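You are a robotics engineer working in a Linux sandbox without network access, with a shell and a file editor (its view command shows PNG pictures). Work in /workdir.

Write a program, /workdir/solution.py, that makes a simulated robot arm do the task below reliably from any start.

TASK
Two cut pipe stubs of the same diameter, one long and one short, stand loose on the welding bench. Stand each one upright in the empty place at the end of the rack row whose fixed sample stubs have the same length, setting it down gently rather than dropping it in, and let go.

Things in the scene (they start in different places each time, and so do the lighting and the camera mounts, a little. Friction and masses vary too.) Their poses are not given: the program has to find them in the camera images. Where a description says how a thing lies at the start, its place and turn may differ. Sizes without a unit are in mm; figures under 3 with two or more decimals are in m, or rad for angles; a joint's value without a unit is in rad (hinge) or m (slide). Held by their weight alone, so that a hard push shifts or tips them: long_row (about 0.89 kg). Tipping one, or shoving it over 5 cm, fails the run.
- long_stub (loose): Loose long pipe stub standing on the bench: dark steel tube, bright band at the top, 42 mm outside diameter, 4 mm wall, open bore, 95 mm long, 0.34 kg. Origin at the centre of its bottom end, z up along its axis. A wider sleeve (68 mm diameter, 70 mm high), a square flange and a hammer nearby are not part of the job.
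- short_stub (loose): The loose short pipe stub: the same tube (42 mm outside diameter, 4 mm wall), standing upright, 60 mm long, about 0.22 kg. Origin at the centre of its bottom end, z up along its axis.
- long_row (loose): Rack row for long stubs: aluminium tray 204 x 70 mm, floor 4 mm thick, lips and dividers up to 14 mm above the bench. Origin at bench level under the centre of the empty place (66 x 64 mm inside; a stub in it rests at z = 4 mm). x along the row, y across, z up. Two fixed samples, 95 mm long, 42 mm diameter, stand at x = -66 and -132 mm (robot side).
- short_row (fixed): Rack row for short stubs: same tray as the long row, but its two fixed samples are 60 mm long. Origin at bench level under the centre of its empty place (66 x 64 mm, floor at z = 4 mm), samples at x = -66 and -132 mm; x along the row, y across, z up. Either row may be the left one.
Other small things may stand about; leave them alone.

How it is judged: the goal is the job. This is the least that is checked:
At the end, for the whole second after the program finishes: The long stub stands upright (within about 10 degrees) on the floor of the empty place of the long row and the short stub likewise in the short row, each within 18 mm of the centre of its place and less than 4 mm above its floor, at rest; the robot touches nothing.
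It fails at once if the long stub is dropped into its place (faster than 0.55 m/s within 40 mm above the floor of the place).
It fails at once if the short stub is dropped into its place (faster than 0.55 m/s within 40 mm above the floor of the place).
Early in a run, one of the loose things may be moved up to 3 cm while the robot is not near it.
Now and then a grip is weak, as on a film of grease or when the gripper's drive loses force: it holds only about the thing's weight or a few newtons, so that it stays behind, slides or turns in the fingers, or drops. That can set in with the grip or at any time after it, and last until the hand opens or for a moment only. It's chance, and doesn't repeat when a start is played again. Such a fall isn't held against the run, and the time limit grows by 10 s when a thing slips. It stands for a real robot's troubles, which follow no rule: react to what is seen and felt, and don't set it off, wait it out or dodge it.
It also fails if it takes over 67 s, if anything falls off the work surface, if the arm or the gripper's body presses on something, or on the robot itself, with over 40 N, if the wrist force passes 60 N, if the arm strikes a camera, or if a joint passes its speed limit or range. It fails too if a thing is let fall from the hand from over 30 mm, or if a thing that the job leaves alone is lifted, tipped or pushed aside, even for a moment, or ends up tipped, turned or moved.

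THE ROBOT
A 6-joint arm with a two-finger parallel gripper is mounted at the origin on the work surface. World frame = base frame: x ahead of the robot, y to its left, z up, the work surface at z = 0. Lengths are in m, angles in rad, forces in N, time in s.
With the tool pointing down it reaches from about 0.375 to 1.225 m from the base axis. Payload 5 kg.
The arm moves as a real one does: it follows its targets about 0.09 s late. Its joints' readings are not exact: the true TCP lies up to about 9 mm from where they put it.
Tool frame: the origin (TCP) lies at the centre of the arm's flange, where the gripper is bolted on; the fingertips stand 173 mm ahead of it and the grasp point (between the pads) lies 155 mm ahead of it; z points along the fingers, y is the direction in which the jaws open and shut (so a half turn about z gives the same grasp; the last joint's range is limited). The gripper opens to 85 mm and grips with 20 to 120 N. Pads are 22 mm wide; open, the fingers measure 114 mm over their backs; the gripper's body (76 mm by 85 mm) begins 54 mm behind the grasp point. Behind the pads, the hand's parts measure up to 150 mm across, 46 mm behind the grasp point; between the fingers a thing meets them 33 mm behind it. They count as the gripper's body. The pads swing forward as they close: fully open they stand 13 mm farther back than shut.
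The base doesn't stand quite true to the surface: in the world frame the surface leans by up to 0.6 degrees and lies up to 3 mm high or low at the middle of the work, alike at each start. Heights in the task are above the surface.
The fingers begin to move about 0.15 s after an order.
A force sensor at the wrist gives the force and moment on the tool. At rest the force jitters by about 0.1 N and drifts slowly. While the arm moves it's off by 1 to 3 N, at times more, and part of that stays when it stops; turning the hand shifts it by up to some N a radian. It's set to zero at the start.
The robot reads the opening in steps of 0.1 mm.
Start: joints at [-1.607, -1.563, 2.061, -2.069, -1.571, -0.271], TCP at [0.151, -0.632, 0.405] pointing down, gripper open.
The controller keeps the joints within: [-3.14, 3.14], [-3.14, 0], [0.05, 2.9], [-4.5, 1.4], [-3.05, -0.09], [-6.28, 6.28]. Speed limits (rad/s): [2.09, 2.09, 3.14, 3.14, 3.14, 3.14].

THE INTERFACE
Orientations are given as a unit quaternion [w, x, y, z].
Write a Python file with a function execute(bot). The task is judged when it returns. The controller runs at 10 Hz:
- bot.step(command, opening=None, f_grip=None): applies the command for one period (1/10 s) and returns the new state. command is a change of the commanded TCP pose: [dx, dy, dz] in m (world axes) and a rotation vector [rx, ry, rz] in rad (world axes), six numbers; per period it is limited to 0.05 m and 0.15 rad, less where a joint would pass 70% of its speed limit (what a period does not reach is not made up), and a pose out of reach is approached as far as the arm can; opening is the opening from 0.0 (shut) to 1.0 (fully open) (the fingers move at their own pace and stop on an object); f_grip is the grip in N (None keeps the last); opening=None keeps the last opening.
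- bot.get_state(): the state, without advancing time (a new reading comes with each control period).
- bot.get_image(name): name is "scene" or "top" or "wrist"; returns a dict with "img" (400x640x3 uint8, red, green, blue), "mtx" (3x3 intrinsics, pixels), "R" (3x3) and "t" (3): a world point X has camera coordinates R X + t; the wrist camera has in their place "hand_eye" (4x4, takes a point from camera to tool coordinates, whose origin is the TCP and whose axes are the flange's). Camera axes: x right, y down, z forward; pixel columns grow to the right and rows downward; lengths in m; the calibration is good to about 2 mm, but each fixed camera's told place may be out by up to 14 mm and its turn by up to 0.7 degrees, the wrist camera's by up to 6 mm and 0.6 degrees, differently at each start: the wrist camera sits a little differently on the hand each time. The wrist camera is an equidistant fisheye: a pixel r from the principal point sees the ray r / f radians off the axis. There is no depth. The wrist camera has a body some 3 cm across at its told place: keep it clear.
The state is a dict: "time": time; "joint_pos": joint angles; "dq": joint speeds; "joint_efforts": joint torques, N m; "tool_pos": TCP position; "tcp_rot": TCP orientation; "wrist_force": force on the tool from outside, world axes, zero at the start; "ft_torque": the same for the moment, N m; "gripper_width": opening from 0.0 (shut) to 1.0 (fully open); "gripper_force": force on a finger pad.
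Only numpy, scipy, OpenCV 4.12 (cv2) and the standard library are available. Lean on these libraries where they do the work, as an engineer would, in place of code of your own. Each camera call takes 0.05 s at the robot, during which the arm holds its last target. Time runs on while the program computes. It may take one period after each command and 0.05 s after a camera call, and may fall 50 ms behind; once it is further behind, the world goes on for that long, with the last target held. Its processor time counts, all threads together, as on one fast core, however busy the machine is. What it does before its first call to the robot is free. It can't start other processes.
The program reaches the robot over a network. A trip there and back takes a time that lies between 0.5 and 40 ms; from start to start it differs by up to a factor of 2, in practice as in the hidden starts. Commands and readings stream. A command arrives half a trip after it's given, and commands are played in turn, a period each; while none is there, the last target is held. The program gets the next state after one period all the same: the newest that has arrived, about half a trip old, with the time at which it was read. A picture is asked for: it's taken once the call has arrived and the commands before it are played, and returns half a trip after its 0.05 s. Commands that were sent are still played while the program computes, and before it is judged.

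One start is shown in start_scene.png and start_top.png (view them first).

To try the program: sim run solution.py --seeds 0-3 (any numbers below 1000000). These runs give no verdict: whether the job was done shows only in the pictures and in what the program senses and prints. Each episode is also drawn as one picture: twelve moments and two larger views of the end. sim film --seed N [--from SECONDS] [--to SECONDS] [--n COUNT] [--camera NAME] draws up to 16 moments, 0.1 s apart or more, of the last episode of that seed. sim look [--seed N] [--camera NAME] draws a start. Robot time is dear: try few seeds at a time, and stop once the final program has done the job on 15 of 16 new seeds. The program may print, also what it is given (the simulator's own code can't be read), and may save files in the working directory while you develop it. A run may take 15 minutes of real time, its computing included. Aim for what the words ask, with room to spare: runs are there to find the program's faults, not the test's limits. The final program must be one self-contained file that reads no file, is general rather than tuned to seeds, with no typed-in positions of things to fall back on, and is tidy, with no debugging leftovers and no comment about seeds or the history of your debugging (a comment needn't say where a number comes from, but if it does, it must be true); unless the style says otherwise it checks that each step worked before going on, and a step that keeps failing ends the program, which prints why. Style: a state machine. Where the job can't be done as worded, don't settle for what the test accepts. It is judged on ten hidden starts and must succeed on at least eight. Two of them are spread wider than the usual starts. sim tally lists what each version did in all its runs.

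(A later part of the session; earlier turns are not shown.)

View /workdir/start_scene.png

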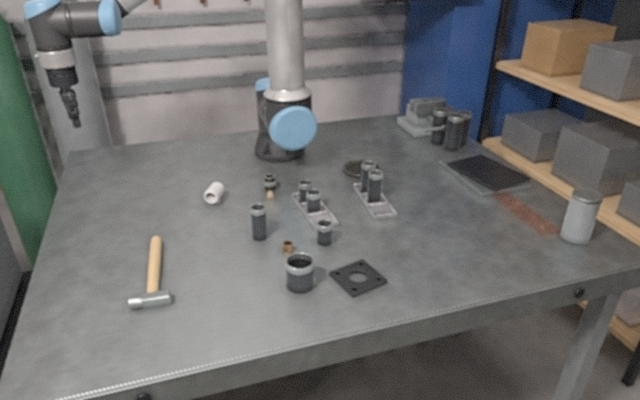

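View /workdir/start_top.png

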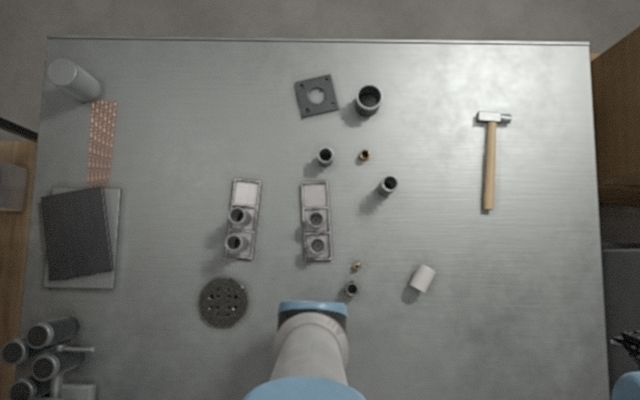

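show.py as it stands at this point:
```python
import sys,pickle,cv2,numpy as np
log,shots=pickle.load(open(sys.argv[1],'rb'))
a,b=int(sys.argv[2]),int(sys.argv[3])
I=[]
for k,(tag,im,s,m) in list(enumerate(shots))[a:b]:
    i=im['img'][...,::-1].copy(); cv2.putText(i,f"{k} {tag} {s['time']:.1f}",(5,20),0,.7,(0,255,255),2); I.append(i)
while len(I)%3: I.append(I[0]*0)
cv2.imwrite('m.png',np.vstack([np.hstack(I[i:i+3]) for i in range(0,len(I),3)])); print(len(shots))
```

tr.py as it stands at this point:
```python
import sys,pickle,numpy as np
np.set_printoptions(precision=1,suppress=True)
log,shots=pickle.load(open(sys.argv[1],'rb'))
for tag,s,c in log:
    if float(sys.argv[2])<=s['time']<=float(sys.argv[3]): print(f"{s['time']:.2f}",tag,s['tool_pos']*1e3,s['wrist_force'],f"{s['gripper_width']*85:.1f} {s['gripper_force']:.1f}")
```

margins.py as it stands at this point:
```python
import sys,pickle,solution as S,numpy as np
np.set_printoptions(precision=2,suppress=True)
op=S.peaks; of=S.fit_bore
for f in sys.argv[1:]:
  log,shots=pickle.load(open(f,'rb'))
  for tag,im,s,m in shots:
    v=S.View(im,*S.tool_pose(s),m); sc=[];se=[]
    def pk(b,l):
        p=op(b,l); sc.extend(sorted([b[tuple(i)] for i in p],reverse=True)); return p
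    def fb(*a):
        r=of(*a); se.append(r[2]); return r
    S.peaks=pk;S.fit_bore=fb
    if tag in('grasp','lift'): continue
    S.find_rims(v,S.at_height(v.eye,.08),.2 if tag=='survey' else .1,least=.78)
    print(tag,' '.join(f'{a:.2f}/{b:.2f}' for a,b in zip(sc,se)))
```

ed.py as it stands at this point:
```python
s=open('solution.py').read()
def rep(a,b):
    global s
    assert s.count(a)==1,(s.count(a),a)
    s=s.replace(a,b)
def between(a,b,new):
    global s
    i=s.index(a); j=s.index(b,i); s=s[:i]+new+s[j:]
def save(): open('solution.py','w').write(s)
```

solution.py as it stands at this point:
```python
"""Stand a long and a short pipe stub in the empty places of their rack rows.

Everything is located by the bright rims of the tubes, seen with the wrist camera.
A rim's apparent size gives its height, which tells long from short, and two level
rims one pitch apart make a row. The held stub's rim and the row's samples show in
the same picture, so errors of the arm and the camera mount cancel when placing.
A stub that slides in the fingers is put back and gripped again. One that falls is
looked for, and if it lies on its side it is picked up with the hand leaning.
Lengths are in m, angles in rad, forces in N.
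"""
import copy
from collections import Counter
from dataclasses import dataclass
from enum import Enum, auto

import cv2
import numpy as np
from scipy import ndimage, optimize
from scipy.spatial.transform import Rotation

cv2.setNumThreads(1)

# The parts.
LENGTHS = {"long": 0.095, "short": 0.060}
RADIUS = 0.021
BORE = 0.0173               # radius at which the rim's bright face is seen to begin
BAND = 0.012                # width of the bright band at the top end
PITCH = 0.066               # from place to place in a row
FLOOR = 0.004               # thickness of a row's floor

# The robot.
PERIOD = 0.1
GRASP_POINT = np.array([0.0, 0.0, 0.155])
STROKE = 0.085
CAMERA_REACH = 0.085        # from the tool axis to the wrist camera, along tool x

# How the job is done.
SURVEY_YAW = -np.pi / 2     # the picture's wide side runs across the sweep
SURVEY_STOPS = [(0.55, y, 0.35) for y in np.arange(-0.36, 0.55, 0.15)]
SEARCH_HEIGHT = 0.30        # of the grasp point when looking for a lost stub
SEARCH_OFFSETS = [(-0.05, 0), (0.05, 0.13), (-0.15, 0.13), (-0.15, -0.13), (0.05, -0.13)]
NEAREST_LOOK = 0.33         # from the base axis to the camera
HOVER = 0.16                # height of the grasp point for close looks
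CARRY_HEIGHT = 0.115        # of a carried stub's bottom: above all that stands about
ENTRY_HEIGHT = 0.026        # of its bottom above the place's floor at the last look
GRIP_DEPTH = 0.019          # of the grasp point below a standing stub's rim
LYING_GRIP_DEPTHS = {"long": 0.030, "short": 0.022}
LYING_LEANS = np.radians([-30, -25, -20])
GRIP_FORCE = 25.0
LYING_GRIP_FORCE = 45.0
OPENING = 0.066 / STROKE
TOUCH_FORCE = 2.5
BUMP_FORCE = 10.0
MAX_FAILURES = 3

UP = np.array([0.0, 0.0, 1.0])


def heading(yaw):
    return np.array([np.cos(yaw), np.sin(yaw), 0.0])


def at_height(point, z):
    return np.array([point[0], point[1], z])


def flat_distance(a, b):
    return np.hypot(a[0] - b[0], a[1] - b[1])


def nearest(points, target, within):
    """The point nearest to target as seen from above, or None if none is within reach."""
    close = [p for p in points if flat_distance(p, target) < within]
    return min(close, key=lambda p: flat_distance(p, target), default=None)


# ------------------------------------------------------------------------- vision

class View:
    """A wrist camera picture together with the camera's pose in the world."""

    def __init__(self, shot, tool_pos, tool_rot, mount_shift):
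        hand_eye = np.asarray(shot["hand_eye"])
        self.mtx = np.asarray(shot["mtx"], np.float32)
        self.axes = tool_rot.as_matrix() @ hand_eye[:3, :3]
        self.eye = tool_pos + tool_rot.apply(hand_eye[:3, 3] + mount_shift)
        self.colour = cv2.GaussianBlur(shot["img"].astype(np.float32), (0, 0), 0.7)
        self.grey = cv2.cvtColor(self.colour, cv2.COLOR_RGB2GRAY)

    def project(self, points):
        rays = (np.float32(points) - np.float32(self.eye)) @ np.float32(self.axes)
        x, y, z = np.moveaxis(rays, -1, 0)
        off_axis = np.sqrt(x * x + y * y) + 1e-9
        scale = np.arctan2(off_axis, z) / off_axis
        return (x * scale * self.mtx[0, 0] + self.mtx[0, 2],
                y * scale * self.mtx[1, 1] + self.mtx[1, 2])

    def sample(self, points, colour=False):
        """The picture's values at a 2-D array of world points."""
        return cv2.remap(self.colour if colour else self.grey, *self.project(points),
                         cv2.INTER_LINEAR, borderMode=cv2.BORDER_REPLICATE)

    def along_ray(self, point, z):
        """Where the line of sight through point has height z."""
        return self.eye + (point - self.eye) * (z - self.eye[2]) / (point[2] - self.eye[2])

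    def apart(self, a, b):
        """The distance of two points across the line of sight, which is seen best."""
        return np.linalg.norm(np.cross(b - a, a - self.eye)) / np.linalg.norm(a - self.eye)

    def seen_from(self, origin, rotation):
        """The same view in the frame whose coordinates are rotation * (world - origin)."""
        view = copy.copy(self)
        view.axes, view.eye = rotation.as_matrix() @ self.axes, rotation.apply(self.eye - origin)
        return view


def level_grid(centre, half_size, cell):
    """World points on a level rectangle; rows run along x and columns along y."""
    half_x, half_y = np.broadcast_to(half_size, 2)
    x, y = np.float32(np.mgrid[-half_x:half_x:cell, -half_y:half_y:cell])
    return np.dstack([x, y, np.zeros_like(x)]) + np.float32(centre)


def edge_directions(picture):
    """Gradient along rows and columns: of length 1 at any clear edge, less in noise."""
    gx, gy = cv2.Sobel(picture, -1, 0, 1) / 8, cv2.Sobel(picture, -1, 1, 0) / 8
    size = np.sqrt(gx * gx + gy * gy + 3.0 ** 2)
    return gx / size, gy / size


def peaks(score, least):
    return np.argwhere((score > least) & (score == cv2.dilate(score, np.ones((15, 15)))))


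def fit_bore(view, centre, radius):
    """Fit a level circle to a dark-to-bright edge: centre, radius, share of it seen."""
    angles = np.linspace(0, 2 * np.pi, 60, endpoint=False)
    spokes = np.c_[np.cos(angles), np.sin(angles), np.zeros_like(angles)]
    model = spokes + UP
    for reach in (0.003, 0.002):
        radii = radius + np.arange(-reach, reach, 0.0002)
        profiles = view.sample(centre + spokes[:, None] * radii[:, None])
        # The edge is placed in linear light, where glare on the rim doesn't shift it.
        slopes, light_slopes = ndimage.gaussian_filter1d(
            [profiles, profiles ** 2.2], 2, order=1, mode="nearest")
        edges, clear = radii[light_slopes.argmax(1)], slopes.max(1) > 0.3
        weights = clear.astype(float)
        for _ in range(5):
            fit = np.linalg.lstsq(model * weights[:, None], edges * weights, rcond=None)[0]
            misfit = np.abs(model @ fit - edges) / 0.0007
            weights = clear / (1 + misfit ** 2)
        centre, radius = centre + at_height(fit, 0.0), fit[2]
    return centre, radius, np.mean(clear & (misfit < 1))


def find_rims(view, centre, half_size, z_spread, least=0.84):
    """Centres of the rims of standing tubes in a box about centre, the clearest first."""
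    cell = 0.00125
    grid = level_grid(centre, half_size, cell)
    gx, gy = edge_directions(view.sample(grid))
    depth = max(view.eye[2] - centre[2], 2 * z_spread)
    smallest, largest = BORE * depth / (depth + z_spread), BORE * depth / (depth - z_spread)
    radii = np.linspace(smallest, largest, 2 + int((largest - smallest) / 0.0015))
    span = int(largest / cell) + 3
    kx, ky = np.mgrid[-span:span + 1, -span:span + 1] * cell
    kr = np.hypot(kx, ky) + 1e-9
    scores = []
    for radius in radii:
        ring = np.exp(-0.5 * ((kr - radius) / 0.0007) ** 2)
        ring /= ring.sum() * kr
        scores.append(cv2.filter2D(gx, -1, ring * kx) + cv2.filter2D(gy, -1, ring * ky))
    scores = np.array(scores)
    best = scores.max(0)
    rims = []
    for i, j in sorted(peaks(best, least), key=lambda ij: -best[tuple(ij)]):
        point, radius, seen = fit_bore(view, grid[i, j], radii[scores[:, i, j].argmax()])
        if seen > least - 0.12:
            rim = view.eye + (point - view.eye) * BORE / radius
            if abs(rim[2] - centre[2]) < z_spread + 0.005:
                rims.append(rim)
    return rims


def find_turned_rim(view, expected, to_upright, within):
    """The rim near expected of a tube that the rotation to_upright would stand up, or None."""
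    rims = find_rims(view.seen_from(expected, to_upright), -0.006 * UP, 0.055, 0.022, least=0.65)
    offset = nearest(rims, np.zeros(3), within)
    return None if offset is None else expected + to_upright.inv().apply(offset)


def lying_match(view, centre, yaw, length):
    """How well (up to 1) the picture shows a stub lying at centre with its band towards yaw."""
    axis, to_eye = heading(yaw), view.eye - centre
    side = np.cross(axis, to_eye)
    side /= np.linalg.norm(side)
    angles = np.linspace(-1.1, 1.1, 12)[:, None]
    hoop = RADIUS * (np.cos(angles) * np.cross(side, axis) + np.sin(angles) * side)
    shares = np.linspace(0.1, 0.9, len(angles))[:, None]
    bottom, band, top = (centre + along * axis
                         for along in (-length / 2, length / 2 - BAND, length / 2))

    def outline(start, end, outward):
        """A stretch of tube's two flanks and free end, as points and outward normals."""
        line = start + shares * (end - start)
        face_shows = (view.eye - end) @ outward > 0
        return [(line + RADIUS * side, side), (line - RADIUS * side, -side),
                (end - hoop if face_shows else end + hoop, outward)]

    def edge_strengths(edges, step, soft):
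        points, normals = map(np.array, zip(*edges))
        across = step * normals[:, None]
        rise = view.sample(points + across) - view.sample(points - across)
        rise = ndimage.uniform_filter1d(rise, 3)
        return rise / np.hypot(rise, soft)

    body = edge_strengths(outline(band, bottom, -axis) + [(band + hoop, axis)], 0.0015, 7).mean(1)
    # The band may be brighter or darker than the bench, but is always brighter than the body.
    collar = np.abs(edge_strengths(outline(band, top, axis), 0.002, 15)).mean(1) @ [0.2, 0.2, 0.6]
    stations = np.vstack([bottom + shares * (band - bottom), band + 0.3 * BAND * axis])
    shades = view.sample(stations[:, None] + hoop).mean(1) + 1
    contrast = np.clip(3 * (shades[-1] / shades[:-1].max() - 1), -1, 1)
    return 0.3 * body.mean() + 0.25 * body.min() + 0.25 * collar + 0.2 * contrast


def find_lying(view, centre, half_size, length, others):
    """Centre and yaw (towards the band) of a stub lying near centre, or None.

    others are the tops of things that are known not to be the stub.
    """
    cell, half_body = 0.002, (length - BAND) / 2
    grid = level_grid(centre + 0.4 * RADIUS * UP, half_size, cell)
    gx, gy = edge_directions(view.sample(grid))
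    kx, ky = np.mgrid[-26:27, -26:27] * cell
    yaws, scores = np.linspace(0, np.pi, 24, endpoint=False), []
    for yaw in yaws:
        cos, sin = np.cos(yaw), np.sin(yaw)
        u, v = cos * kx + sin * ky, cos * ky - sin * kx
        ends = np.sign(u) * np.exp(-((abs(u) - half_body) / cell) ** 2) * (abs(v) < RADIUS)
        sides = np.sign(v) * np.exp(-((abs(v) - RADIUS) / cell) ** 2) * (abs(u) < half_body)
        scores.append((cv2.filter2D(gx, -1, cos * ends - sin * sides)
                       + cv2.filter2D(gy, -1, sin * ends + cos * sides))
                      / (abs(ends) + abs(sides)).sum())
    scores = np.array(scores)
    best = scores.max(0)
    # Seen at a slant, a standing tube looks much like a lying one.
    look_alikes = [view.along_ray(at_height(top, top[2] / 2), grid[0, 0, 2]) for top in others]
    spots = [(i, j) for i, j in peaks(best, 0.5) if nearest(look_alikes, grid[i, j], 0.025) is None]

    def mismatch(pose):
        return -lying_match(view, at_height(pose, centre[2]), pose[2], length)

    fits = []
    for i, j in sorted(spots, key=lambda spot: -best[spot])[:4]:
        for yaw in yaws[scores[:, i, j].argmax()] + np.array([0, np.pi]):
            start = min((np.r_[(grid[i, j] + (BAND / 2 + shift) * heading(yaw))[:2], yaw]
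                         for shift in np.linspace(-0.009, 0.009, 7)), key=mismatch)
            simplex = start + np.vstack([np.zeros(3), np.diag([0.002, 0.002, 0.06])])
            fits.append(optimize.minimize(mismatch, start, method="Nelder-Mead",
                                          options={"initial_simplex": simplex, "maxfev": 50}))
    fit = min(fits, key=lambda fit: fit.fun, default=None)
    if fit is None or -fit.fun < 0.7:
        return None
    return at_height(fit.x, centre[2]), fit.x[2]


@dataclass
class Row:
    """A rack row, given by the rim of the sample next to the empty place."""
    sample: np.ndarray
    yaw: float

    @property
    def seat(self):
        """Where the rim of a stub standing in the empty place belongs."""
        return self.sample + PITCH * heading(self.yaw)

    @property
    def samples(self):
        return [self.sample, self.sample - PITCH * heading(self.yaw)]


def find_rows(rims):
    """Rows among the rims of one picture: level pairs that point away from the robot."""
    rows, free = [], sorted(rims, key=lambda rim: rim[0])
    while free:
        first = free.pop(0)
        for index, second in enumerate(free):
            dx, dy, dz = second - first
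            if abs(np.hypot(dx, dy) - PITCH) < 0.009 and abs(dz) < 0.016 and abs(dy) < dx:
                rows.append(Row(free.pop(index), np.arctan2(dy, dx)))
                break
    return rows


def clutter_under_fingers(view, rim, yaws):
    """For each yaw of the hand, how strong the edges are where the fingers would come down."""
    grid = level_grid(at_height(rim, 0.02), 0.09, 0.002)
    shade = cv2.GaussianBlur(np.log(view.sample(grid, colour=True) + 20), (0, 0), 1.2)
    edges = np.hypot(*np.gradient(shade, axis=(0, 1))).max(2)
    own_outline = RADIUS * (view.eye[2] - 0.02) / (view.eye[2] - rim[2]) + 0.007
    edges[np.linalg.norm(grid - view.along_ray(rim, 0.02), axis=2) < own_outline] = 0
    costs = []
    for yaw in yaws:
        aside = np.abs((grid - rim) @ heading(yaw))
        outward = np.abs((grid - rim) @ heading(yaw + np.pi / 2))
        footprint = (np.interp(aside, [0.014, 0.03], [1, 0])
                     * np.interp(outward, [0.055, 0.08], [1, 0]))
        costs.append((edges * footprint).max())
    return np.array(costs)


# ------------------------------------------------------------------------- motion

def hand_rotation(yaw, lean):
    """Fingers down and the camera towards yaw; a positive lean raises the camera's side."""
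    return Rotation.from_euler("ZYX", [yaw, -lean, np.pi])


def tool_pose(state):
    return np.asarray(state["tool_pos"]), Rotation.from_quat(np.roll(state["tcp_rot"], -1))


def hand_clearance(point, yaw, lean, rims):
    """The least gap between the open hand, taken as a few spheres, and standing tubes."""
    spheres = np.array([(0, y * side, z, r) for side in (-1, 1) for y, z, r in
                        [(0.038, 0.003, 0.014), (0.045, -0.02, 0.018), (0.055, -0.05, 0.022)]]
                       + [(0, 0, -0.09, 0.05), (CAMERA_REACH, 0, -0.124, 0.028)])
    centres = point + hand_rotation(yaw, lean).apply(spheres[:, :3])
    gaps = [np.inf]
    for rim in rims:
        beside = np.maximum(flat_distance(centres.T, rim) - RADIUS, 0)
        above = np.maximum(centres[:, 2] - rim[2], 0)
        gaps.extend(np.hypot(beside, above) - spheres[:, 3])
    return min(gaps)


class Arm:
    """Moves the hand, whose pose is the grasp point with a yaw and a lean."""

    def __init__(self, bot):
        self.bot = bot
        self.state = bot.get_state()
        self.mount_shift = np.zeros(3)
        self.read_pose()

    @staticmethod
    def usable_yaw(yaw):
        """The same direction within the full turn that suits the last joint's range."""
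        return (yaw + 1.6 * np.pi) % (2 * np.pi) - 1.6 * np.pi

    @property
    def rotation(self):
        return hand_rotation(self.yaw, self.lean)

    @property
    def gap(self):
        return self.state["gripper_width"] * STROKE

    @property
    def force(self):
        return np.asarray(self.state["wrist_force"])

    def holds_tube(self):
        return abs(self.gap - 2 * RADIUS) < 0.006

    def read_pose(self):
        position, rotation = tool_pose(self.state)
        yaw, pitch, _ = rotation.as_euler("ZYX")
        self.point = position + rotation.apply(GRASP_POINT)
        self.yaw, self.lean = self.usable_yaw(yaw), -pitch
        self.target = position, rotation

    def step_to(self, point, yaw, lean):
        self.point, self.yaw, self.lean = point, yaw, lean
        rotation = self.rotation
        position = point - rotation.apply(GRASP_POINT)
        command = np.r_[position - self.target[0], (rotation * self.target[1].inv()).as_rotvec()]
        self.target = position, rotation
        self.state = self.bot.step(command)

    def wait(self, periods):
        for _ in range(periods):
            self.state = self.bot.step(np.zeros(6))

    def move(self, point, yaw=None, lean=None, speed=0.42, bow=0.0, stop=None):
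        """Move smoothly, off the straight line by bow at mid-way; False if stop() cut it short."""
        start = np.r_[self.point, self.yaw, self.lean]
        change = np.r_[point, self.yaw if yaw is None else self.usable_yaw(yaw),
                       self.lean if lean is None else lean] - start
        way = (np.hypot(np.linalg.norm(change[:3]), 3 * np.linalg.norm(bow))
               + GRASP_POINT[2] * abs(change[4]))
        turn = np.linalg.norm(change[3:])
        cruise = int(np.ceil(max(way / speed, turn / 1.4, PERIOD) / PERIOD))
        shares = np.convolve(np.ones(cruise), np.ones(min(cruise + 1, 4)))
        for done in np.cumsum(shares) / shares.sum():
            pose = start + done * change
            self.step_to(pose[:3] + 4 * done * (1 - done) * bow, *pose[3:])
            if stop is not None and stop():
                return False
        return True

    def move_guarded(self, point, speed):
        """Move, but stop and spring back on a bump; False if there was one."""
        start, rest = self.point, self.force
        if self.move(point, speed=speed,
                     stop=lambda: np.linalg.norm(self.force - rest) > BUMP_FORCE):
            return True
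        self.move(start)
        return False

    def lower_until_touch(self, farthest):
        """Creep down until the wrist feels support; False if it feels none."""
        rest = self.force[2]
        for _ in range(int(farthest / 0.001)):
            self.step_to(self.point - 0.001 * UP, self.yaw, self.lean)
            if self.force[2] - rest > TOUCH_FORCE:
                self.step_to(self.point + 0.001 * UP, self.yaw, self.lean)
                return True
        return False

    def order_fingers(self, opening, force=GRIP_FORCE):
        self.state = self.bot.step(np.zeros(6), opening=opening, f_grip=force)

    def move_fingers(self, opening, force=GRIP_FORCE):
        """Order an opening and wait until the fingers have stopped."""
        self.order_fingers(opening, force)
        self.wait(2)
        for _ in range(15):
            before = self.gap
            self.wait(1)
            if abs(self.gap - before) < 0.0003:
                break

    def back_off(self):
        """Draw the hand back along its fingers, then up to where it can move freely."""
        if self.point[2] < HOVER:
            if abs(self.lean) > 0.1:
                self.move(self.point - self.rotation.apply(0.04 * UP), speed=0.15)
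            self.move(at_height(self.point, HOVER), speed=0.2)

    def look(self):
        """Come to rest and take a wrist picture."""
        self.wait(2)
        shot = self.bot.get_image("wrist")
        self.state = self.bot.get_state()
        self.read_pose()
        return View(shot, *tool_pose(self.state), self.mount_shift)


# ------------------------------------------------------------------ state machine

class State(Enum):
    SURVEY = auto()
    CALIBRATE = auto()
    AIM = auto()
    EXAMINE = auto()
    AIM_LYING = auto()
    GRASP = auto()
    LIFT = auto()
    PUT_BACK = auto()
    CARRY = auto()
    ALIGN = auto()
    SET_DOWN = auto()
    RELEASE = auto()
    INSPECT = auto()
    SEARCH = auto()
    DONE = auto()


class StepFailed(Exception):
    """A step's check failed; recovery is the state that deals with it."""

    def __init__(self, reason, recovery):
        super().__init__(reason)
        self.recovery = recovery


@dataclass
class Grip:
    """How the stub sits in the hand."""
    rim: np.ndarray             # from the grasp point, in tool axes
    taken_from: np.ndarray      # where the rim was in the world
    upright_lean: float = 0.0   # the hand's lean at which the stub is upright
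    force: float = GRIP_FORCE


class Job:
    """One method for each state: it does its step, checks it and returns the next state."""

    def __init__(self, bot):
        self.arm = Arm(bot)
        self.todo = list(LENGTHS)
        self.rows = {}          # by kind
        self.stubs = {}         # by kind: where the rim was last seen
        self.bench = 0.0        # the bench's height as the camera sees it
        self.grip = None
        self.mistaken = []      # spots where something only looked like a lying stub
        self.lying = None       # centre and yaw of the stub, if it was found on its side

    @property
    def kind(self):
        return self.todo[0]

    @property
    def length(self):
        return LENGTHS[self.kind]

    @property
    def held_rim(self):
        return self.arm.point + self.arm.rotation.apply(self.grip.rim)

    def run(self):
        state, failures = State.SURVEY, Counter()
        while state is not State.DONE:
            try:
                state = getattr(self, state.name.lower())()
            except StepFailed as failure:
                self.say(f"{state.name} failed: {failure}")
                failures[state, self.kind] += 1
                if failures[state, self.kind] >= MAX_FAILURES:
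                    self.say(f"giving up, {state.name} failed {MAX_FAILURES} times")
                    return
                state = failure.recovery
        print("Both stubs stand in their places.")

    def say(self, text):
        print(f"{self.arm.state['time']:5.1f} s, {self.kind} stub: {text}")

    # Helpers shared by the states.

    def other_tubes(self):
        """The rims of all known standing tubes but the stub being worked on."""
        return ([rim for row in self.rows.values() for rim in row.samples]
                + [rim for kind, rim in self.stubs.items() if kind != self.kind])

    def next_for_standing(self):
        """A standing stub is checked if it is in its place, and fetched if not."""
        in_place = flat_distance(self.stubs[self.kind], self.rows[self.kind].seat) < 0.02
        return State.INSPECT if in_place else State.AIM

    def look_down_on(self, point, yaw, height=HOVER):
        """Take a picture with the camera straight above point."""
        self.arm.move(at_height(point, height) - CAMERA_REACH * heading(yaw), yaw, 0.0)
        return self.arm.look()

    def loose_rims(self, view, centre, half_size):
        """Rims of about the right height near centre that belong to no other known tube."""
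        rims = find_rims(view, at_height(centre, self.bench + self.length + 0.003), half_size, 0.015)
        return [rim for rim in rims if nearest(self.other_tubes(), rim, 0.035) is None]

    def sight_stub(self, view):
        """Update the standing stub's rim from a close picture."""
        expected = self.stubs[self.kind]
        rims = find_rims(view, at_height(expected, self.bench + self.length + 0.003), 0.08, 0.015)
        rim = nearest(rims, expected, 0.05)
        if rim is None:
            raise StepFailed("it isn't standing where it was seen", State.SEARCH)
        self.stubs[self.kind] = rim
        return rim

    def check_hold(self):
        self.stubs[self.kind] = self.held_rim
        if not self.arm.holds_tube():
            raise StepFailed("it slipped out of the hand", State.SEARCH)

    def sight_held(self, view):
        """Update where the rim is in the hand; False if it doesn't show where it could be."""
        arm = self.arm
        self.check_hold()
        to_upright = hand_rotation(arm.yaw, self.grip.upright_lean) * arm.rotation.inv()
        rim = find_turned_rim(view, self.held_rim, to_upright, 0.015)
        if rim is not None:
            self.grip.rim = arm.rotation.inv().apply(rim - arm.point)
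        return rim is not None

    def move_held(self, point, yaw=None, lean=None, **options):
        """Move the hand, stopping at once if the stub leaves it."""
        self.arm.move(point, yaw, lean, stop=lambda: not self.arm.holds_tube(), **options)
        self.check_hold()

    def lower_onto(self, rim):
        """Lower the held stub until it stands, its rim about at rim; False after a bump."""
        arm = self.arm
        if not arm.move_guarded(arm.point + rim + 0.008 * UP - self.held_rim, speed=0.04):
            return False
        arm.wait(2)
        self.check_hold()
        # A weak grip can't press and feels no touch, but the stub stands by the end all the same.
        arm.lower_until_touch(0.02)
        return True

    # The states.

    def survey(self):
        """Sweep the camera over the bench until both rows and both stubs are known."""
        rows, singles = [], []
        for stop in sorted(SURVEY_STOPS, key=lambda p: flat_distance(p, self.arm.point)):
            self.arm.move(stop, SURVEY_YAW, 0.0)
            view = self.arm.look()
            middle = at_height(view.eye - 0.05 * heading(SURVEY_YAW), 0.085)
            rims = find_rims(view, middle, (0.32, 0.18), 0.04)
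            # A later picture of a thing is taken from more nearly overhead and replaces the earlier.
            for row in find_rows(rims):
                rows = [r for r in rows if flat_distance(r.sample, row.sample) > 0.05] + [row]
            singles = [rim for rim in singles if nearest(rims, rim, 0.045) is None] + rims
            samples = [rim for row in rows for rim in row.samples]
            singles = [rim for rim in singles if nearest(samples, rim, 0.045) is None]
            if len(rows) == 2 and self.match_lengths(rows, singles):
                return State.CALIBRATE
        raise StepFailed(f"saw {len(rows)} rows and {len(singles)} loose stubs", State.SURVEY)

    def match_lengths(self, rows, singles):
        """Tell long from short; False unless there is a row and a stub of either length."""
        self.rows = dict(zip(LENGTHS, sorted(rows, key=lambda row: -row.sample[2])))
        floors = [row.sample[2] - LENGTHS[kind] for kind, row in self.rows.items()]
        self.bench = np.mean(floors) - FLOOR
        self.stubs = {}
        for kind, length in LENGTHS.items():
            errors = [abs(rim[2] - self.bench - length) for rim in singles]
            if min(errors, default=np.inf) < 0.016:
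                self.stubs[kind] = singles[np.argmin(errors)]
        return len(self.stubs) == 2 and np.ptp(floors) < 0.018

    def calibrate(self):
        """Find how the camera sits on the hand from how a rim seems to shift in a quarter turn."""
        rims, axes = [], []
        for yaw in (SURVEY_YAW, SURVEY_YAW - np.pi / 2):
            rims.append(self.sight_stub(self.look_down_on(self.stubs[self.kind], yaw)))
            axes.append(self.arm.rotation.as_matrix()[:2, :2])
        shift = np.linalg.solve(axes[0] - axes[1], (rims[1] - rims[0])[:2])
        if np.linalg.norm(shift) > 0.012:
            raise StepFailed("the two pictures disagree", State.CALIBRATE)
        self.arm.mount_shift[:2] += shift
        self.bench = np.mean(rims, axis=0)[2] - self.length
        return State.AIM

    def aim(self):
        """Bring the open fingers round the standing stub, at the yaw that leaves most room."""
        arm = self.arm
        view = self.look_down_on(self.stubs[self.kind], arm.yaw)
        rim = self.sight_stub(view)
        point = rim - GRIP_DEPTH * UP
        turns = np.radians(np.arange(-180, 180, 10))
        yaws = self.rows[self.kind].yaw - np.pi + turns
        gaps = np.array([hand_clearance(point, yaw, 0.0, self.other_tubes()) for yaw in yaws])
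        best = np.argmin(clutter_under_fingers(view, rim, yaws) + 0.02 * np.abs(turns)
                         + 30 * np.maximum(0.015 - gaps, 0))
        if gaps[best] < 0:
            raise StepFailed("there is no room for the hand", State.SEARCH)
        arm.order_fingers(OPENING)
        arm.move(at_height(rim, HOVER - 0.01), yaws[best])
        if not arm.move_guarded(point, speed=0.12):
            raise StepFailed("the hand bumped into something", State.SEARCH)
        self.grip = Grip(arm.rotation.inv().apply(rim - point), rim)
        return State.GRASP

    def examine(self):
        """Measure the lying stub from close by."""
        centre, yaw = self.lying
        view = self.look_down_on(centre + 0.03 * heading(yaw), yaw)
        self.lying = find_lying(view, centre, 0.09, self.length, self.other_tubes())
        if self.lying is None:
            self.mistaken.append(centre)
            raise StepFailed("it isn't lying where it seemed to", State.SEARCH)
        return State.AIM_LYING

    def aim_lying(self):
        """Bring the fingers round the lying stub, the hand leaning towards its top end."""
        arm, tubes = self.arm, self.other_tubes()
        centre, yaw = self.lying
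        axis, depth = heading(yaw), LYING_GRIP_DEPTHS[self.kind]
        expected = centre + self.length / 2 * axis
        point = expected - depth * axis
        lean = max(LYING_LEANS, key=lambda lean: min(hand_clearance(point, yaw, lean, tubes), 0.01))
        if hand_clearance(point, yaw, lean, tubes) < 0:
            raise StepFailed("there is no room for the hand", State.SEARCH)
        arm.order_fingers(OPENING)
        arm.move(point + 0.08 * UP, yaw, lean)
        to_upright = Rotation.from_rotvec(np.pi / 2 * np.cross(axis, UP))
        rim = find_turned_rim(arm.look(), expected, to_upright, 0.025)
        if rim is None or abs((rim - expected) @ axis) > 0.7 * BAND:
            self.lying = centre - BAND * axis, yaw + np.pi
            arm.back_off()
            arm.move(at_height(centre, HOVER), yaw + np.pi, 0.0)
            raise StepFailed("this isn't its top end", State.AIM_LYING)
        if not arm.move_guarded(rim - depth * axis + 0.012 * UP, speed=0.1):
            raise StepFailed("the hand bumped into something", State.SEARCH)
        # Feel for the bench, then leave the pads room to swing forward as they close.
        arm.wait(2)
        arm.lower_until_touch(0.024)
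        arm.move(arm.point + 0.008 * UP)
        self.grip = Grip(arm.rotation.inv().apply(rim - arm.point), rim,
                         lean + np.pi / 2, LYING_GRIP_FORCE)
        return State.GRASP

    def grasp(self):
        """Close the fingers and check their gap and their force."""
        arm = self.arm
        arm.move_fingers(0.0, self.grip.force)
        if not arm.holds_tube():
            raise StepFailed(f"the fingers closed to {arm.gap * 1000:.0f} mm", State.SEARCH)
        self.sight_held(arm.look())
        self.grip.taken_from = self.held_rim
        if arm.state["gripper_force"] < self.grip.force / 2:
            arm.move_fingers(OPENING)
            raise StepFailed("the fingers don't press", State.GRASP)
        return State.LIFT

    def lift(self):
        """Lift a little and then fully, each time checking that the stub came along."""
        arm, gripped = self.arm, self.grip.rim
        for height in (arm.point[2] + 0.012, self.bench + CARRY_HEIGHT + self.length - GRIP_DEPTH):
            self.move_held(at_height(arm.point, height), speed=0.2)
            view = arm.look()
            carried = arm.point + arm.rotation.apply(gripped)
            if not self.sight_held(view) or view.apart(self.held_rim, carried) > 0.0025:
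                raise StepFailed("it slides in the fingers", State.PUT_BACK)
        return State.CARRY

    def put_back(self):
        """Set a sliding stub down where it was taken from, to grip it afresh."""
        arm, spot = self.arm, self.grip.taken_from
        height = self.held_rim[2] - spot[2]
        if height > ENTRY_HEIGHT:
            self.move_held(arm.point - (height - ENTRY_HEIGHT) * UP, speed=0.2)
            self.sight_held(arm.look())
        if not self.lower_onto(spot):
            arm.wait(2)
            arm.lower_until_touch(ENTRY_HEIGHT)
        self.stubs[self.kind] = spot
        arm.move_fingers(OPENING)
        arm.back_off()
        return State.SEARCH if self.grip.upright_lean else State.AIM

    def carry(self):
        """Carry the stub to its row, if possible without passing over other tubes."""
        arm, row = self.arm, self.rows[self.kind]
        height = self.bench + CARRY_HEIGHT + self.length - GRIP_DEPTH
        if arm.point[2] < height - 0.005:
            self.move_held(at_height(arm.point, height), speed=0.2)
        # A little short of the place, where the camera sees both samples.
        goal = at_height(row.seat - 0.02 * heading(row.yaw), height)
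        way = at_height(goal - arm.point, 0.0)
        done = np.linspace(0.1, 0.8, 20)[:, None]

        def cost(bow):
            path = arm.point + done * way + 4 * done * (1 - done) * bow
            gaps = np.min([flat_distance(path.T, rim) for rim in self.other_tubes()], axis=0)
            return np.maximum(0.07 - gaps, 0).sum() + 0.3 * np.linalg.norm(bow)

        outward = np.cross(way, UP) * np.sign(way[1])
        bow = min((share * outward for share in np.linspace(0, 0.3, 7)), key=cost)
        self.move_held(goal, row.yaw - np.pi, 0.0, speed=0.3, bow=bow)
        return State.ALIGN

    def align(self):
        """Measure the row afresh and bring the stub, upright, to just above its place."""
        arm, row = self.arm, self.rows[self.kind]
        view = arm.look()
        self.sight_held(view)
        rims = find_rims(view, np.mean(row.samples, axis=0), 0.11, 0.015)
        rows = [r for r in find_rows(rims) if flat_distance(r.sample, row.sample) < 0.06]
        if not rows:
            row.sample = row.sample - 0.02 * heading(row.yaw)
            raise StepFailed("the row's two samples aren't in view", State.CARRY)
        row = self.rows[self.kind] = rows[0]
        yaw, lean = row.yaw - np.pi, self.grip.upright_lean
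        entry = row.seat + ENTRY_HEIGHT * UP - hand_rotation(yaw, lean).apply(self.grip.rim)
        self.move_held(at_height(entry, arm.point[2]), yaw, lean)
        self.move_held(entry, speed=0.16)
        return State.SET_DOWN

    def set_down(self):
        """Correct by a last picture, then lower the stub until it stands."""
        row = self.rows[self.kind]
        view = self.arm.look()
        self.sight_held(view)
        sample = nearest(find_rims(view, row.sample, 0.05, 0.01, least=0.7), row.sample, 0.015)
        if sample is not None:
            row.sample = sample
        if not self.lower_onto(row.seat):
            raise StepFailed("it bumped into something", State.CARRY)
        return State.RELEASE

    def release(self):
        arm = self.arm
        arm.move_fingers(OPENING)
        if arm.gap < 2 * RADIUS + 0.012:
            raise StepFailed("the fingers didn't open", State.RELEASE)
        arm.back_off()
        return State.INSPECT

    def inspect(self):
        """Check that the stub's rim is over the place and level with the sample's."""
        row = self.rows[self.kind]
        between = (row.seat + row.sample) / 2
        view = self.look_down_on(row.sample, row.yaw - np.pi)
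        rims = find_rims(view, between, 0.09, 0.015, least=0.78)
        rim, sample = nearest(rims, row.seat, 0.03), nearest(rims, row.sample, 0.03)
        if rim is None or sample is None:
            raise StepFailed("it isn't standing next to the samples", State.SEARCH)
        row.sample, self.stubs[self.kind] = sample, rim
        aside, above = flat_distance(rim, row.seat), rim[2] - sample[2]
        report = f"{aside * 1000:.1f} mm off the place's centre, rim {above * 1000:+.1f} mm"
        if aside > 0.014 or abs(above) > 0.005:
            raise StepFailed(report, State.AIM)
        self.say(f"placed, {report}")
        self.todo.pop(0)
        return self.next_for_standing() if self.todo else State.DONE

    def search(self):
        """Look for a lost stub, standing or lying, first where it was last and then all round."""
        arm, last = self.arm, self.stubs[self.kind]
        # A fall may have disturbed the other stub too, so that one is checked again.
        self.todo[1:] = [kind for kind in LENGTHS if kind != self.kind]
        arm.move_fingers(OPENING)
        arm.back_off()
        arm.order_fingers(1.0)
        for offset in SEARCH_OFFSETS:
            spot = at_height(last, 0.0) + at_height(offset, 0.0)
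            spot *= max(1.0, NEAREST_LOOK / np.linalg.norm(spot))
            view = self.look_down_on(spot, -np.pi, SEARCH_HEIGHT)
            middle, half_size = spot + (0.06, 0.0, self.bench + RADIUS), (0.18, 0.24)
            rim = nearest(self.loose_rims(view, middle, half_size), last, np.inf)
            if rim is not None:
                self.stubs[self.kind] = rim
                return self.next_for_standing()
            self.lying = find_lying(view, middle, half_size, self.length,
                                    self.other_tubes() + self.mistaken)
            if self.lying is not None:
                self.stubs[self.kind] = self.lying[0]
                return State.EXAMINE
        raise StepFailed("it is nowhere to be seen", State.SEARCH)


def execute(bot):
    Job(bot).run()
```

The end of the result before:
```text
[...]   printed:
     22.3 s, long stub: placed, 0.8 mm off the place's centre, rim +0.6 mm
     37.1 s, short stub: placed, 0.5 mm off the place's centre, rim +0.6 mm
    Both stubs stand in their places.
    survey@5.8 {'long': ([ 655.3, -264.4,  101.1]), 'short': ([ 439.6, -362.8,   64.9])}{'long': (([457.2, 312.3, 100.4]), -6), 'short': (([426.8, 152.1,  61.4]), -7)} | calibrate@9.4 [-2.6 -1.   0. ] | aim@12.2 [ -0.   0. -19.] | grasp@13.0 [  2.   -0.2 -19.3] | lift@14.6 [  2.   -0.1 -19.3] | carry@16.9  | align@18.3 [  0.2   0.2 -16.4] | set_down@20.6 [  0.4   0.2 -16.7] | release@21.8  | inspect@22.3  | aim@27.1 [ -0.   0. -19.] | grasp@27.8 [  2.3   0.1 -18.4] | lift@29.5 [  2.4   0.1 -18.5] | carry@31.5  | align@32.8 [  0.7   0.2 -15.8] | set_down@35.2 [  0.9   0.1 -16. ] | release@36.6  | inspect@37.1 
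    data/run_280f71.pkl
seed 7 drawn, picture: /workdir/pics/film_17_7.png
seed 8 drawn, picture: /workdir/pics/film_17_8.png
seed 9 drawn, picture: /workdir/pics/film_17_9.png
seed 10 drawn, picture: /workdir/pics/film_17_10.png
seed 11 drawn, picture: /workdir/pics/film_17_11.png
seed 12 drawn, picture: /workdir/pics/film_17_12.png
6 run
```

```bash
cd /workdir; python3 show.py data/run_2495ef.pkl 12 15; python3 tr.py data/run_5c543c.pkl 12.6 15.2; cat > margins.py <<'E'
import sys,pickle,solution as S,numpy as np
op=S.peaks; of=S.fit_bore
for f in sys.argv[1:]:
  log,shots=pickle.load(open(f,'rb')); o=[]
  for tag,im,s,m in shots:
    v=S.View(im,*S.tool_pose(s),m); sc=[];se=[]
    def pk(b,l):
        p=op(b,l); sc.extend(sorted([b[tuple(i)] for i in p],reverse=True)); return p
    def fb(*a):
        r=of(*a); se.append(r[2]); return r
    S.peaks=pk;S.fit_bore=fb
    p,r=S.tool_pose(s)
    if tag=='survey': continue
    n=1
    if tag in('grasp','lift'): S.find_rims(v,p+r.apply([0,0,.142]),.04,.022,least=.5)
    else: S.find_rims(v,S.at_height(v.eye+.03*v.axes[:,2],.082),.1,.03,least=.5); n=2 if tag in('align','inspect') else 1
    o.append(tag[:3]+' '+' '.join(f'{a*100:.0f}/{b*100:.0f}' for a,b in list(zip(sc,se))[:n])+(f' ({sc[n]*100:.0f}/{se[n]*100:.0f})' if len(sc)>n else ''))
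  print(f,'; '.join(o))
E
python3 margins.py data/run_{2495ef,5c543c,0aa40d,e04fd9,09ec08,280f71}.pkl
```

View /workdir/m.png

```text
15
12.62 grasp [532.  -74.1 238. ] [-0.5  2.2 -0.4] 66.0 0.0
12.72 grasp [532.  -74.1 237.6] [-0.4  2.2  0. ] 62.6 0.0
12.82 grasp [532.  -74.2 237.6] [-0.5  2.   0.1] 48.0 0.0
12.92 grasp [532.1 -74.2 237.8] [-1.2  2.7  2.8] 41.9 25.0
13.02 grasp [532.1 -74.2 237.8] [-1.   2.4  3. ] 41.9 25.0
13.12 grasp [532.1 -74.2 237.8] [-0.5  2.   2. ] 41.9 25.2
13.22 grasp [532.1 -74.2 237.8] [-0.7  2.   1.9] 41.9 25.2
13.38 lift [532.  -74.1 238.7] [-1.2  2.3 -2.6] 41.9 25.5
13.48 lift [531.9 -74.2 243.7] [-1.1  1.6 -2.8] 40.3 30.4
13.58 lift [532.  -74.2 248.6] [-0.3  2.3 -1.5] 40.3 25.7
13.68 lift [532.  -74.2 249.6] [-0.6  2.3 -2.3] 40.3 25.5
13.85 put_back [532.  -74.1 249.7] [-0.7  2.2 -2.2] 40.3 25.5
13.95 put_back [532.3 -73.9 251. ] [-0.8  2.5 -2.7] 40.3 25.5
14.05 put_back [532.9 -73.7 253.3] [-1.2  2.4 -2.7] 40.3 25.5
14.15 put_back [533.5 -73.5 255.5] [-1.   2.  -2.5] 40.1 25.5
14.25 put_back [533.9 -73.4 256.7] [-0.5  2.3 -2.4] 40.1 25.5
14.35 put_back [533.9 -73.3 256.9] [-0.8  2.1 -2.4] 40.1 25.5
14.45 put_back [534.  -73.4 256.8] [-1.1  2.3  2.4] 40.1 26.0
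14.55 put_back [534.  -73.4 256.4] [-1.   2.4  0.5] 40.1 26.2
14.65 put_back [533.9 -73.3 256.8] [-0.5  2.1 -2.3] 40.1 25.6
14.75 put_back [533.9 -73.3 256.9] [-0.4  2.3 -0.2] 43.6 0.0
14.85 put_back [534.  -73.4 257. ] [-0.6  2.2 -0.3] 58.2 0.0
14.95 put_back [534.  -73.4 257.1] [-0.6  2.2 -0.3] 66.0 0.0
15.05 put_back [534.  -73.4 257.1] [-0.4  2.3 -0.1] 66.0 0.0
15.15 put_back [533.9 -73.4 257.9] [-0.   2.4 -1.1] 66.0 0.0
data/run_2495ef.pkl cal 96/90 (88/73); cal 94/87 (63/62); aim 96/88 (63/55); gra 96/100 (62/43); lif 96/100 (61/43); lif 96/100 (57/28); ali 97/100 94/70 (67/38); ali 96/93 77/55 (68/53); ali 96/95 67/43 (61/50)
data/run_5c543c.pkl cal 98/90 (61/47); cal 97/93 (79/48); aim 97/90 (80/55); gra 94/90 (63/53); lif 93/92 (56/48); aim 98/90 (78/65); gra 93/93 (64/40); lif 93/92 (65/55); lif 94/95 (65/60); ali 98/93 97/95 (68/47); set 95/95 (72/57); ins 96/95 95/90 (57/68); aim 99/97 (76/45); gra 94/95 (61/38); lif 94/95 (63/43); lif 94/93 (63/43); ali 98/98 97/93 (63/48); set 96/95 (79/50); ins 98/97 96/98 (63/50)
data/run_0aa40d.pkl cal 96/93 (79/75); cal 95/90 (60/48); aim 98/92 (61/42); gra 96/95 (62/68); lif 96/93 (62/43); lif 96/92 (63/52); ali 98/100 97/100 (62/45); set 96/97 (66/48); ins 98/88 97/100 (62/57); aim 96/97 (81/67); gra 90/93 (54/38); lif 91/95 (56/57); lif 90/92 (55/47); ali 97/100 96/100 (68/57); set 93/98 (72/67); ins 96/100 96/95 (65/58)
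data/run_e04fd9.pkl cal 94/95 (57/40); cal 91/98; aim 95/95; gra 92/88 (60/47); lif 93/87 (62/60); lif 92/93 (51/38); ali 97/100 97/92 (65/37); set 94/90 (70/55); ins 95/100 94/90 (62/58); aim 98/95 (65/43); gra 94/90 (52/43); lif 94/90 (59/60); lif 93/87 (63/48); ali 97/95 95/100 (65/53); set 94/93 (68/50); ins 98/100 97/97 (71/62)
data/run_09ec08.pkl cal 98/95 (97/95); cal 98/93 (68/52); aim 99/97 (67/43); gra 93/95 (60/55); lif 93/93 (60/42); lif 94/93 (62/48); ali 98/97 98/100 (66/47); set 95/100 (69/53); ins 98/95 97/98 (61/50); aim 98/95 (71/60); gra 90/90 (52/57); lif 90/88 (58/63); lif 92/88 (59/52); ali 98/98 97/97 (66/58); set 97/97 (74/88); ins 98/93 98/98 (72/67)
data/run_280f71.pkl cal 99/88 (68/50); cal 98/88 (63/58); aim 98/88 (64/47); gra 98/100 (60/50); lif 98/100 (59/48); lif 98/100 (55/50); ali 97/100 97/98 (62/45); set 96/100 (73/63); ins 97/95 97/92 (60/55); aim 98/100 (67/43); gra 97/100 (62/42); lif 97/100 (66/53); lif 96/100 (51/43); ali 97/97 97/95 (70/38); set 95/95 (75/68); ins 98/92 96/98 (64/60)
```

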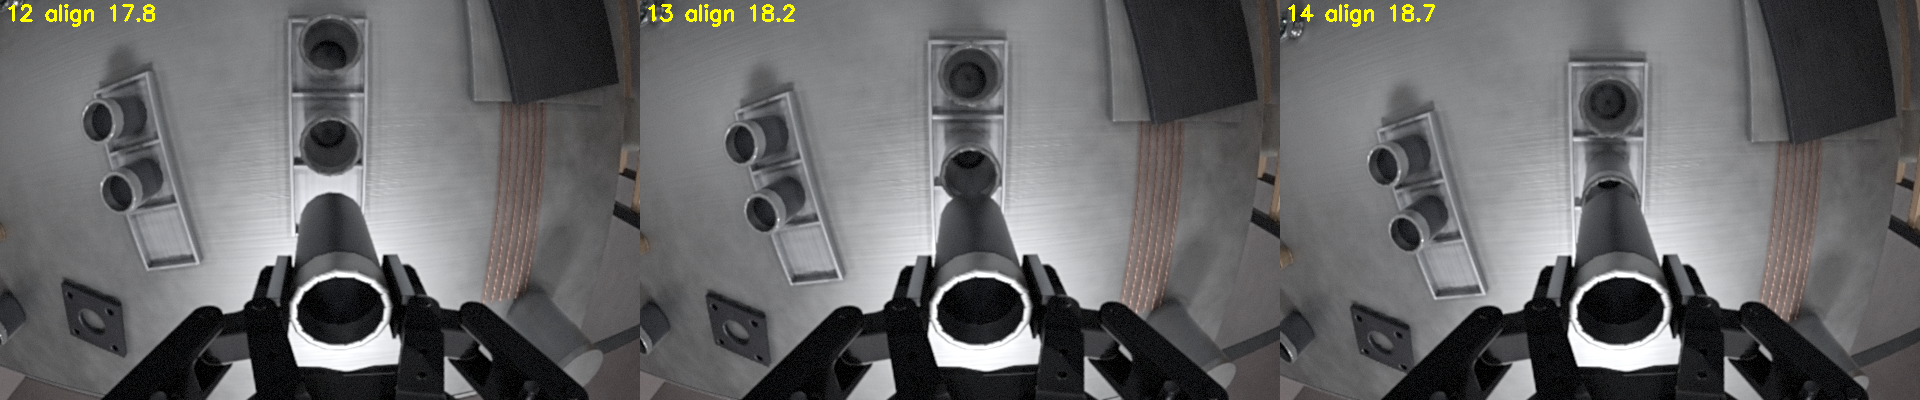

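```bash
cd /workdir; python3 - <<'E'
from ed import *
rep("for reach in (0.003, 0.002):","for reach in (0.002, 0.0014):")
rep('''        point, radius, seen = fit_bore(view, grid[i, j], radii[scores[:, i, j].argmax()])
        if seen > least - 0.12:
''','''        # A dull rim against a bright background makes a second, wider circle: take the inner.
        radius = radii[np.argmax(scores[:, i, j] > best[i, j] - 0.04)]
        point, radius, seen = fit_bore(view, grid[i, j], radius)
        if seen > least - 0.1:
''')
rep("ENTRY_HEIGHT = 0.026        #","ENTRY_HEIGHT = 0.040        #")
rep("GRIP_DEPTH = 0.019 ","ROW_LOOKS = [(-0.02, 0.0), (-0.045, -0.06), (-0.045, 0.06)]     # from the place, in row axes\nGRIP_DEPTH = 0.019 ")
rep('''        # A little short of the place, where the camera sees both samples.
        goal = at_height(row.seat - 0.02 * heading(row.yaw), height)
''','''        # Stop where the camera should see both samples, at a new spot for each new try.
        along, across = ROW_LOOKS[self.failures[State.ALIGN, self.kind]]
        goal = (at_height(row.seat, height) + along * heading(row.yaw)
                + across * heading(row.yaw + np.pi / 2))
''')
rep("            row.sample = row.sample - 0.02 * heading(row.yaw)\n","")
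rep("        state, failures = State.SURVEY, Counter()\n","        state = State.SURVEY\n")
rep("                failures[state, self.kind] += 1\n                if failures","                self.failures[state, self.kind] += 1\n                if self.failures")
rep("        self.rows = {}          # by kind\n","        self.failures = Counter()\n        self.rows = {}          # by kind\n")
rep('''        if not arm.move_guarded(arm.point + rim + 0.008 * UP - self.held_rim, speed=0.04):
''','''        goal = arm.point + rim + 0.008 * UP - self.held_rim
        if goal[2] < arm.point[2] and not arm.move_guarded(goal, speed=0.05):
''')
rep("if not self.lower_onto(spot):","if not self.lower_onto(at_height(self.held_rim, spot[2])):")
rep("0.022, least=0.65)","0.022, least=0.72)")
save()
E
python3 margins.py data/run_{2495ef,e04fd9}.pkl
cat > survtest.py <<'E'
import pickle,glob,solution as S,numpy as np,sys
np.set_printoptions(precision=0,suppress=True)
for f in sys.argv[1:]:
  o=[]
  for tag,im,s,m in pickle.load(open(f,'rb'))[1]:
    if tag!='survey': continue
    v=S.View(im,*S.tool_pose(s),m)
    o.append(' '.join('%d,%d:%d'%(r[0]*100,r[1]*100,r[2]*1000) for r in S.find_rims(v,S.at_height(v.eye+[0,.05,0],.085),(.32,.18),.04)))
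  print(f[9:15],' | '.join(o))
E
python3 survtest.py data/run_*
(cat solution.py harness_tail.py hook_drop.py; echo "KINDS=['long','short']") > dev.py; sim run dev.py --seeds 7;  sim run dev.py --seeds 13-15
```

```text
data/run_2495ef.pkl cal 96/100 (88/92); cal 94/100 (63/72); aim 96/100 (63/75); gra 96/100 (62/60); lif 96/100 (61/52); lif 96/100 (57/55); ali 97/100 94/95 (67/82); ali 96/100 77/65 (68/63); ali 96/100 67/60 (61/62)
data/run_e04fd9.pkl cal 94/100 (57/58); cal 91/100; aim 95/100; gra 92/98 (60/62); lif 93/95 (62/70); lif 92/98 (51/50); ali 97/100 97/100 (65/62); set 94/100 (70/70); ins 95/100 94/97 (62/68); aim 98/100 (65/68); gra 94/92 (52/55); lif 94/93 (59/72); lif 93/92 (63/63); ali 97/100 95/100 (65/65); set 94/75 (68/57); ins 98/100 97/100 (71/73)
09ec08 38,-24:84 | 39,-24:88 47,-15:56 41,-25:66 | 47,-15:60 59,5:86 30,-10:81 52,6:81 | 53,6:87 59,5:87 30,-8:85 | 53,25:56 60,24:57
0aa40d 47,-33:98 | 42,-18:61 46,-31:100 30,-12:80 | 42,-18:61 | 41,10:62 48,10:63 30,-9:86 | 40,31:87 47,32:88 48,10:67 42,10:66
214537 46,-29:62 | 46,-29:61 30,-12:79 | 60,0:88 34,-3:41 40,-9:63 | 44,14:88 51,12:100 61,1:89 46,11:82 | 45,31:60 52,31:64 51,12:89 44,13:99
2495ef 59,-35:63 | 44,-15:87 59,-35:63 | 44,-15:87 | 51,16:60 57,17:61 | 58,17:66 51,16:63 55,37:77 | 55,36:89 48,37:89
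280f71 65,-25:87 43,-36:60 64,-29:77 | 43,-36:65 65,-26:87 30,-12:80 | 30,-11:82 | 42,15:60 35,16:58 | 38,32:86 45,31:87 42,15:60 35,16:59
331523 54,-37:59 | 54,-37:62 | 57,-3:87 | 47,17:54 40,18:54 57,-3:95 | 42,32:83 36,32:83 40,17:60 47,17:61 45,28:77
5c543c 58,-34:61 | 58,-34:64 | 53,-7:85 30,-10:76 | 53,-7:90 30,-9:84 | 34,22:87 41,23:97 | 34,22:89 40,22:89 45,39:58 38,39:58
a72aca 57,-30:102 37,-32:107 | 52,-15:63 57,-30:90 30,-12:87 39,-10:54 | 52,-15:65 36,-2:65 | 35,20:86 42,19:88 30,-9:83 37,0:74 | 35,19:88 43,18:100 46,38:60
cbe4b8 59,-35:63 | 44,-15:87 59,-35:63 | 44,-15:87 40,-9:74 | 51,16:60 57,17:61 | 58,17:66 51,16:62 55,37:78 | 55,36:89 48,37:89
cdab91 54,-37:59 | 54,-37:62 | 57,-3:87 | 47,17:53 40,18:55 57,-3:86 | 42,32:83 36,32:83 40,17:59 47,17:61 46,27:111
d3ccd2 54,-37:59 | 54,-37:61 | 57,-3:87 | 47,17:53 40,18:54 57,-3:95 | 42,32:83 36,32:83 40,17:60 47,17:61 45,28:79
e04fd9 48,-33:88 | 49,-34:94 68,-12:56 31,-12:84 | 68,-13:60 30,-10:74 | 47,15:87 54,13:96 49,12:66 | 44,29:57 48,14:98 54,13:98 51,30:58
seed 7: ran (55.71 s, 0.79 s of it while the program computed)
  peaks (forces smoothed over 0.04 s; joint_speed as a share of its limit): {'wrist_N': 22.43, 'joint_speed': 0.54}
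  printed:
    TEST DROP long
     15.8 s, long stub: CARRY failed: it slipped out of the hand
     31.4 s, long stub: ALIGN failed: the row's two samples aren't in view
     39.6 s, long stub: placed, 2.0 mm off the place's centre, rim +2.7 mm
     54.4 s, short stub: placed, 1.1 mm off the place's centre, rim +2.5 mm
    Both stubs stand in their places.
    survey@6.9 {'long': ([ 448.3, -158.3,   88. ]), 'short': ([ 597.1, -357.8,   63.6])}{'long': (([556.3, 365.9,  89.4]), -5), 'short': (([581.1, 173. ,  66.1]), 5)} | calibrate@10.6 [0.  0.6 0. ] | aim@12.8 [  0.   0. -19.] | grasp@13.6 [  1.5   0.5 -20.1] | lift@15.2 [  1.8   0.4 -20.5] | carry@15.8  | search@17.2  | examine@20.9  | aim_lying@25.3 [ 28.5   0.  -10.7] | grasp@26.1 [ 28.3   0.4 -13.7] | lift@27.9 [ 28.4   0.4 -14.1] | carry@31.1  | align@31.4 [ 34.7  -0.  -22.8] | carry@32.0  | align@34.3 [ 34.7  -0.4 -22.7] | set_down@36.4 [ 27.6   0.4 -13.2] | release@38.2  | inspect@39.6  | aim@44.1 [ -0.   0. -19.] | grasp@44.9 [  1.7   0.5 -18.6] | lift@46.5 [  2.    0.4 -19.1] | carry@48.5  | align@49.8 [  1.7   0.6 -18.6] | set_down@52.5 [  1.8   0.5 -18.6] | release@53.9  | inspect@54.4 
    data/run_9d677a.pkl
seed 7 drawn, picture: /workdir/pics/film_18_7.png
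1 run
seed 13: ran (53.13 s, 0.64 s of it while the program computed)
  peaks (forces smoothed over 0.04 s; joint_speed as a share of its limit): {'wrist_N': 21.01, 'joint_speed': 0.64}
  printed:
     23.1 s, long stub: placed, 1.6 mm off the place's centre, rim +0.5 mm
    TEST DROP short
     31.3 s, short stub: CARRY failed: it slipped out of the hand
     50.8 s, short stub: placed, 5.3 mm off the place's centre, rim -0.7 mm
     51.8 s, long stub: placed, 1.1 mm off the place's centre, rim -0.5 mm
    Both stubs stand in their places.
    survey@6.9 {'long': ([ 667.8, -174.8,  100.4]), 'short': ([ 565.7, -264.2,   65.2])}{'long': (([523.2, 365.7, 100.7]), -4), 'short': (([585.6, 185.8,  67.6]), -9)} | calibrate@10.6 [-0.8 -4.7  0. ] | aim@12.7 [ -0.   0. -19.] | grasp@13.5 [ -1.3   0.2 -14.1] | lift@15.1 [ -1.4   0.2 -14. ] | carry@17.4  | align@18.7 [ -0.3   0.  -15.2] | set_down@21.4 [  0.2   0.1 -15.7] | release@22.6  | inspect@23.1  | aim@28.0 [  0.   0. -19.] | grasp@28.8 [  0.2   0.1 -18. ] | lift@30.4 [  0.1   0.1 -17. ] | carry@31.3  | search@32.9  | examine@34.1  | aim_lying@38.6 [20.6  0.  -8.4] | grasp@39.4 [ 19.7   0.1 -10.3] | lift@41.1 [ 19.6   0.1 -10.1] | carry@42.6  | align@44.8 [ 19.7   0.1 -10.4] | set_down@47.5 [ 22.2   0.  -15.3] | release@49.4  | inspect@50.8  | inspect@51.8 
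    data/run_24695b.pkl
seed 14: ran (32.47 s, 0.65 s of it while the program computed)
  peaks (forces smoothed over 0.04 s; joint_speed as a share of its limit): {'wrist_N': 5.81, 'joint_speed': 0.52}
  printed:
    TEST DROP long
     14.1 s, long stub: CARRY failed: it slipped out of the hand
     22.3 s, long stub: AIM_LYING failed: this isn't its top end
     26.7 s, long stub: AIM_LYING failed: this isn't its top end
     31.1 s, long stub: AIM_LYING failed: this isn't its top end
     31.1 s, long stub: giving up, AIM_LYING failed 3 times
    survey@5.9 {'long': ([502.5, -39.8,  86.2]), 'short': ([ 647.6, -226.7,   65.6])}{'long': (([502.5, 277.4,  86.6]), 6), 'short': (([518.3,  86.7,  64.8]), 4)} | calibrate@9.0 [ 1.8 -2.5  0. ] | aim@10.9 [ -0.   0. -19.] | grasp@11.7 [ 1.9  0.4 -3.6] | lift@13.2 [ 1.6  0.5 -3.1] | carry@14.1  | search@15.5  | examine@17.6  | aim_lying@22.3 [ 1.6  0.5 -3.1] | aim_lying@26.7 [ 1.6  0.5 -3.1] | aim_lying@31.1 [ 1.6  0.5 -3.1]
    data/run_b22bca.pkl
seed 15: ran (57.33 s, 0.62 s of it while the program computed)
  peaks (forces smoothed over 0.04 s; joint_speed as a share of its limit): {'wrist_N': 14.67, 'joint_speed': 0.52}
  printed:
     22.3 s, long stub: placed, 0.7 mm off the place's centre, rim +2.7 mm
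     23.8 s, short stub: AIM failed: it isn't standing where it was seen
    TEST DROP short
     32.0 s, short stub: CARRY failed: it slipped out of the hand
     55.0 s, short stub: placed, 1.6 mm off the place's centre, rim +2.2 mm
     56.0 s, long stub: placed, 0.7 mm off the place's centre, rim +2.1 mm
    Both stubs stand in their places.
    survey@5.9 {'long': ([ 531.4, -360.9,  101.4]), 'short': ([405.4, -92.7,  59.7])}{'long': (([537.3, 223. , 100.5]), -10), 'short': (([528.5, 374. ,  62.8]), -4)} | calibrate@9.7 [-0.8  4.5  0. ] | aim@12.0 [ -0.   0. -19.] | grasp@12.7 [  3.1   0.6 -18.6] | lift@14.4 [  3.1   0.6 -18.7] | carry@16.8  | align@18.0 [  1.2   0.6 -16.2] | set_down@20.6 [  1.    0.7 -15.9] | release@21.8  | inspect@22.3  | aim@23.8 [  1.    0.7 -15.9] | search@25.2  | aim@28.7 [  0.   0. -19.] | grasp@29.5 [  3.4   0.6 -18.8] | lift@31.1 [  3.5   0.7 -18.9] | carry@32.0  | search@33.6  | examine@37.0  | aim_lying@41.7 [20.1  0.  -9.3] | grasp@42.5 [20.1  0.  -9.3] | lift@44.2 [ 20.3   0.9 -10.9] | carry@47.3  | align@49.5 [ 20.3   0.9 -10.9] | set_down@51.8 [ 20.8   0.5 -12.7] | release@53.7  | inspect@55.0  | inspect@56.0 
    data/run_4b6694.pkl
seed 13 drawn, picture: /workdir/pics/film_21_13.png
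seed 14 drawn, picture: /workdir/pics/film_21_14.png
seed 15 drawn, picture: /workdir/pics/film_21_15.png
3 run
```

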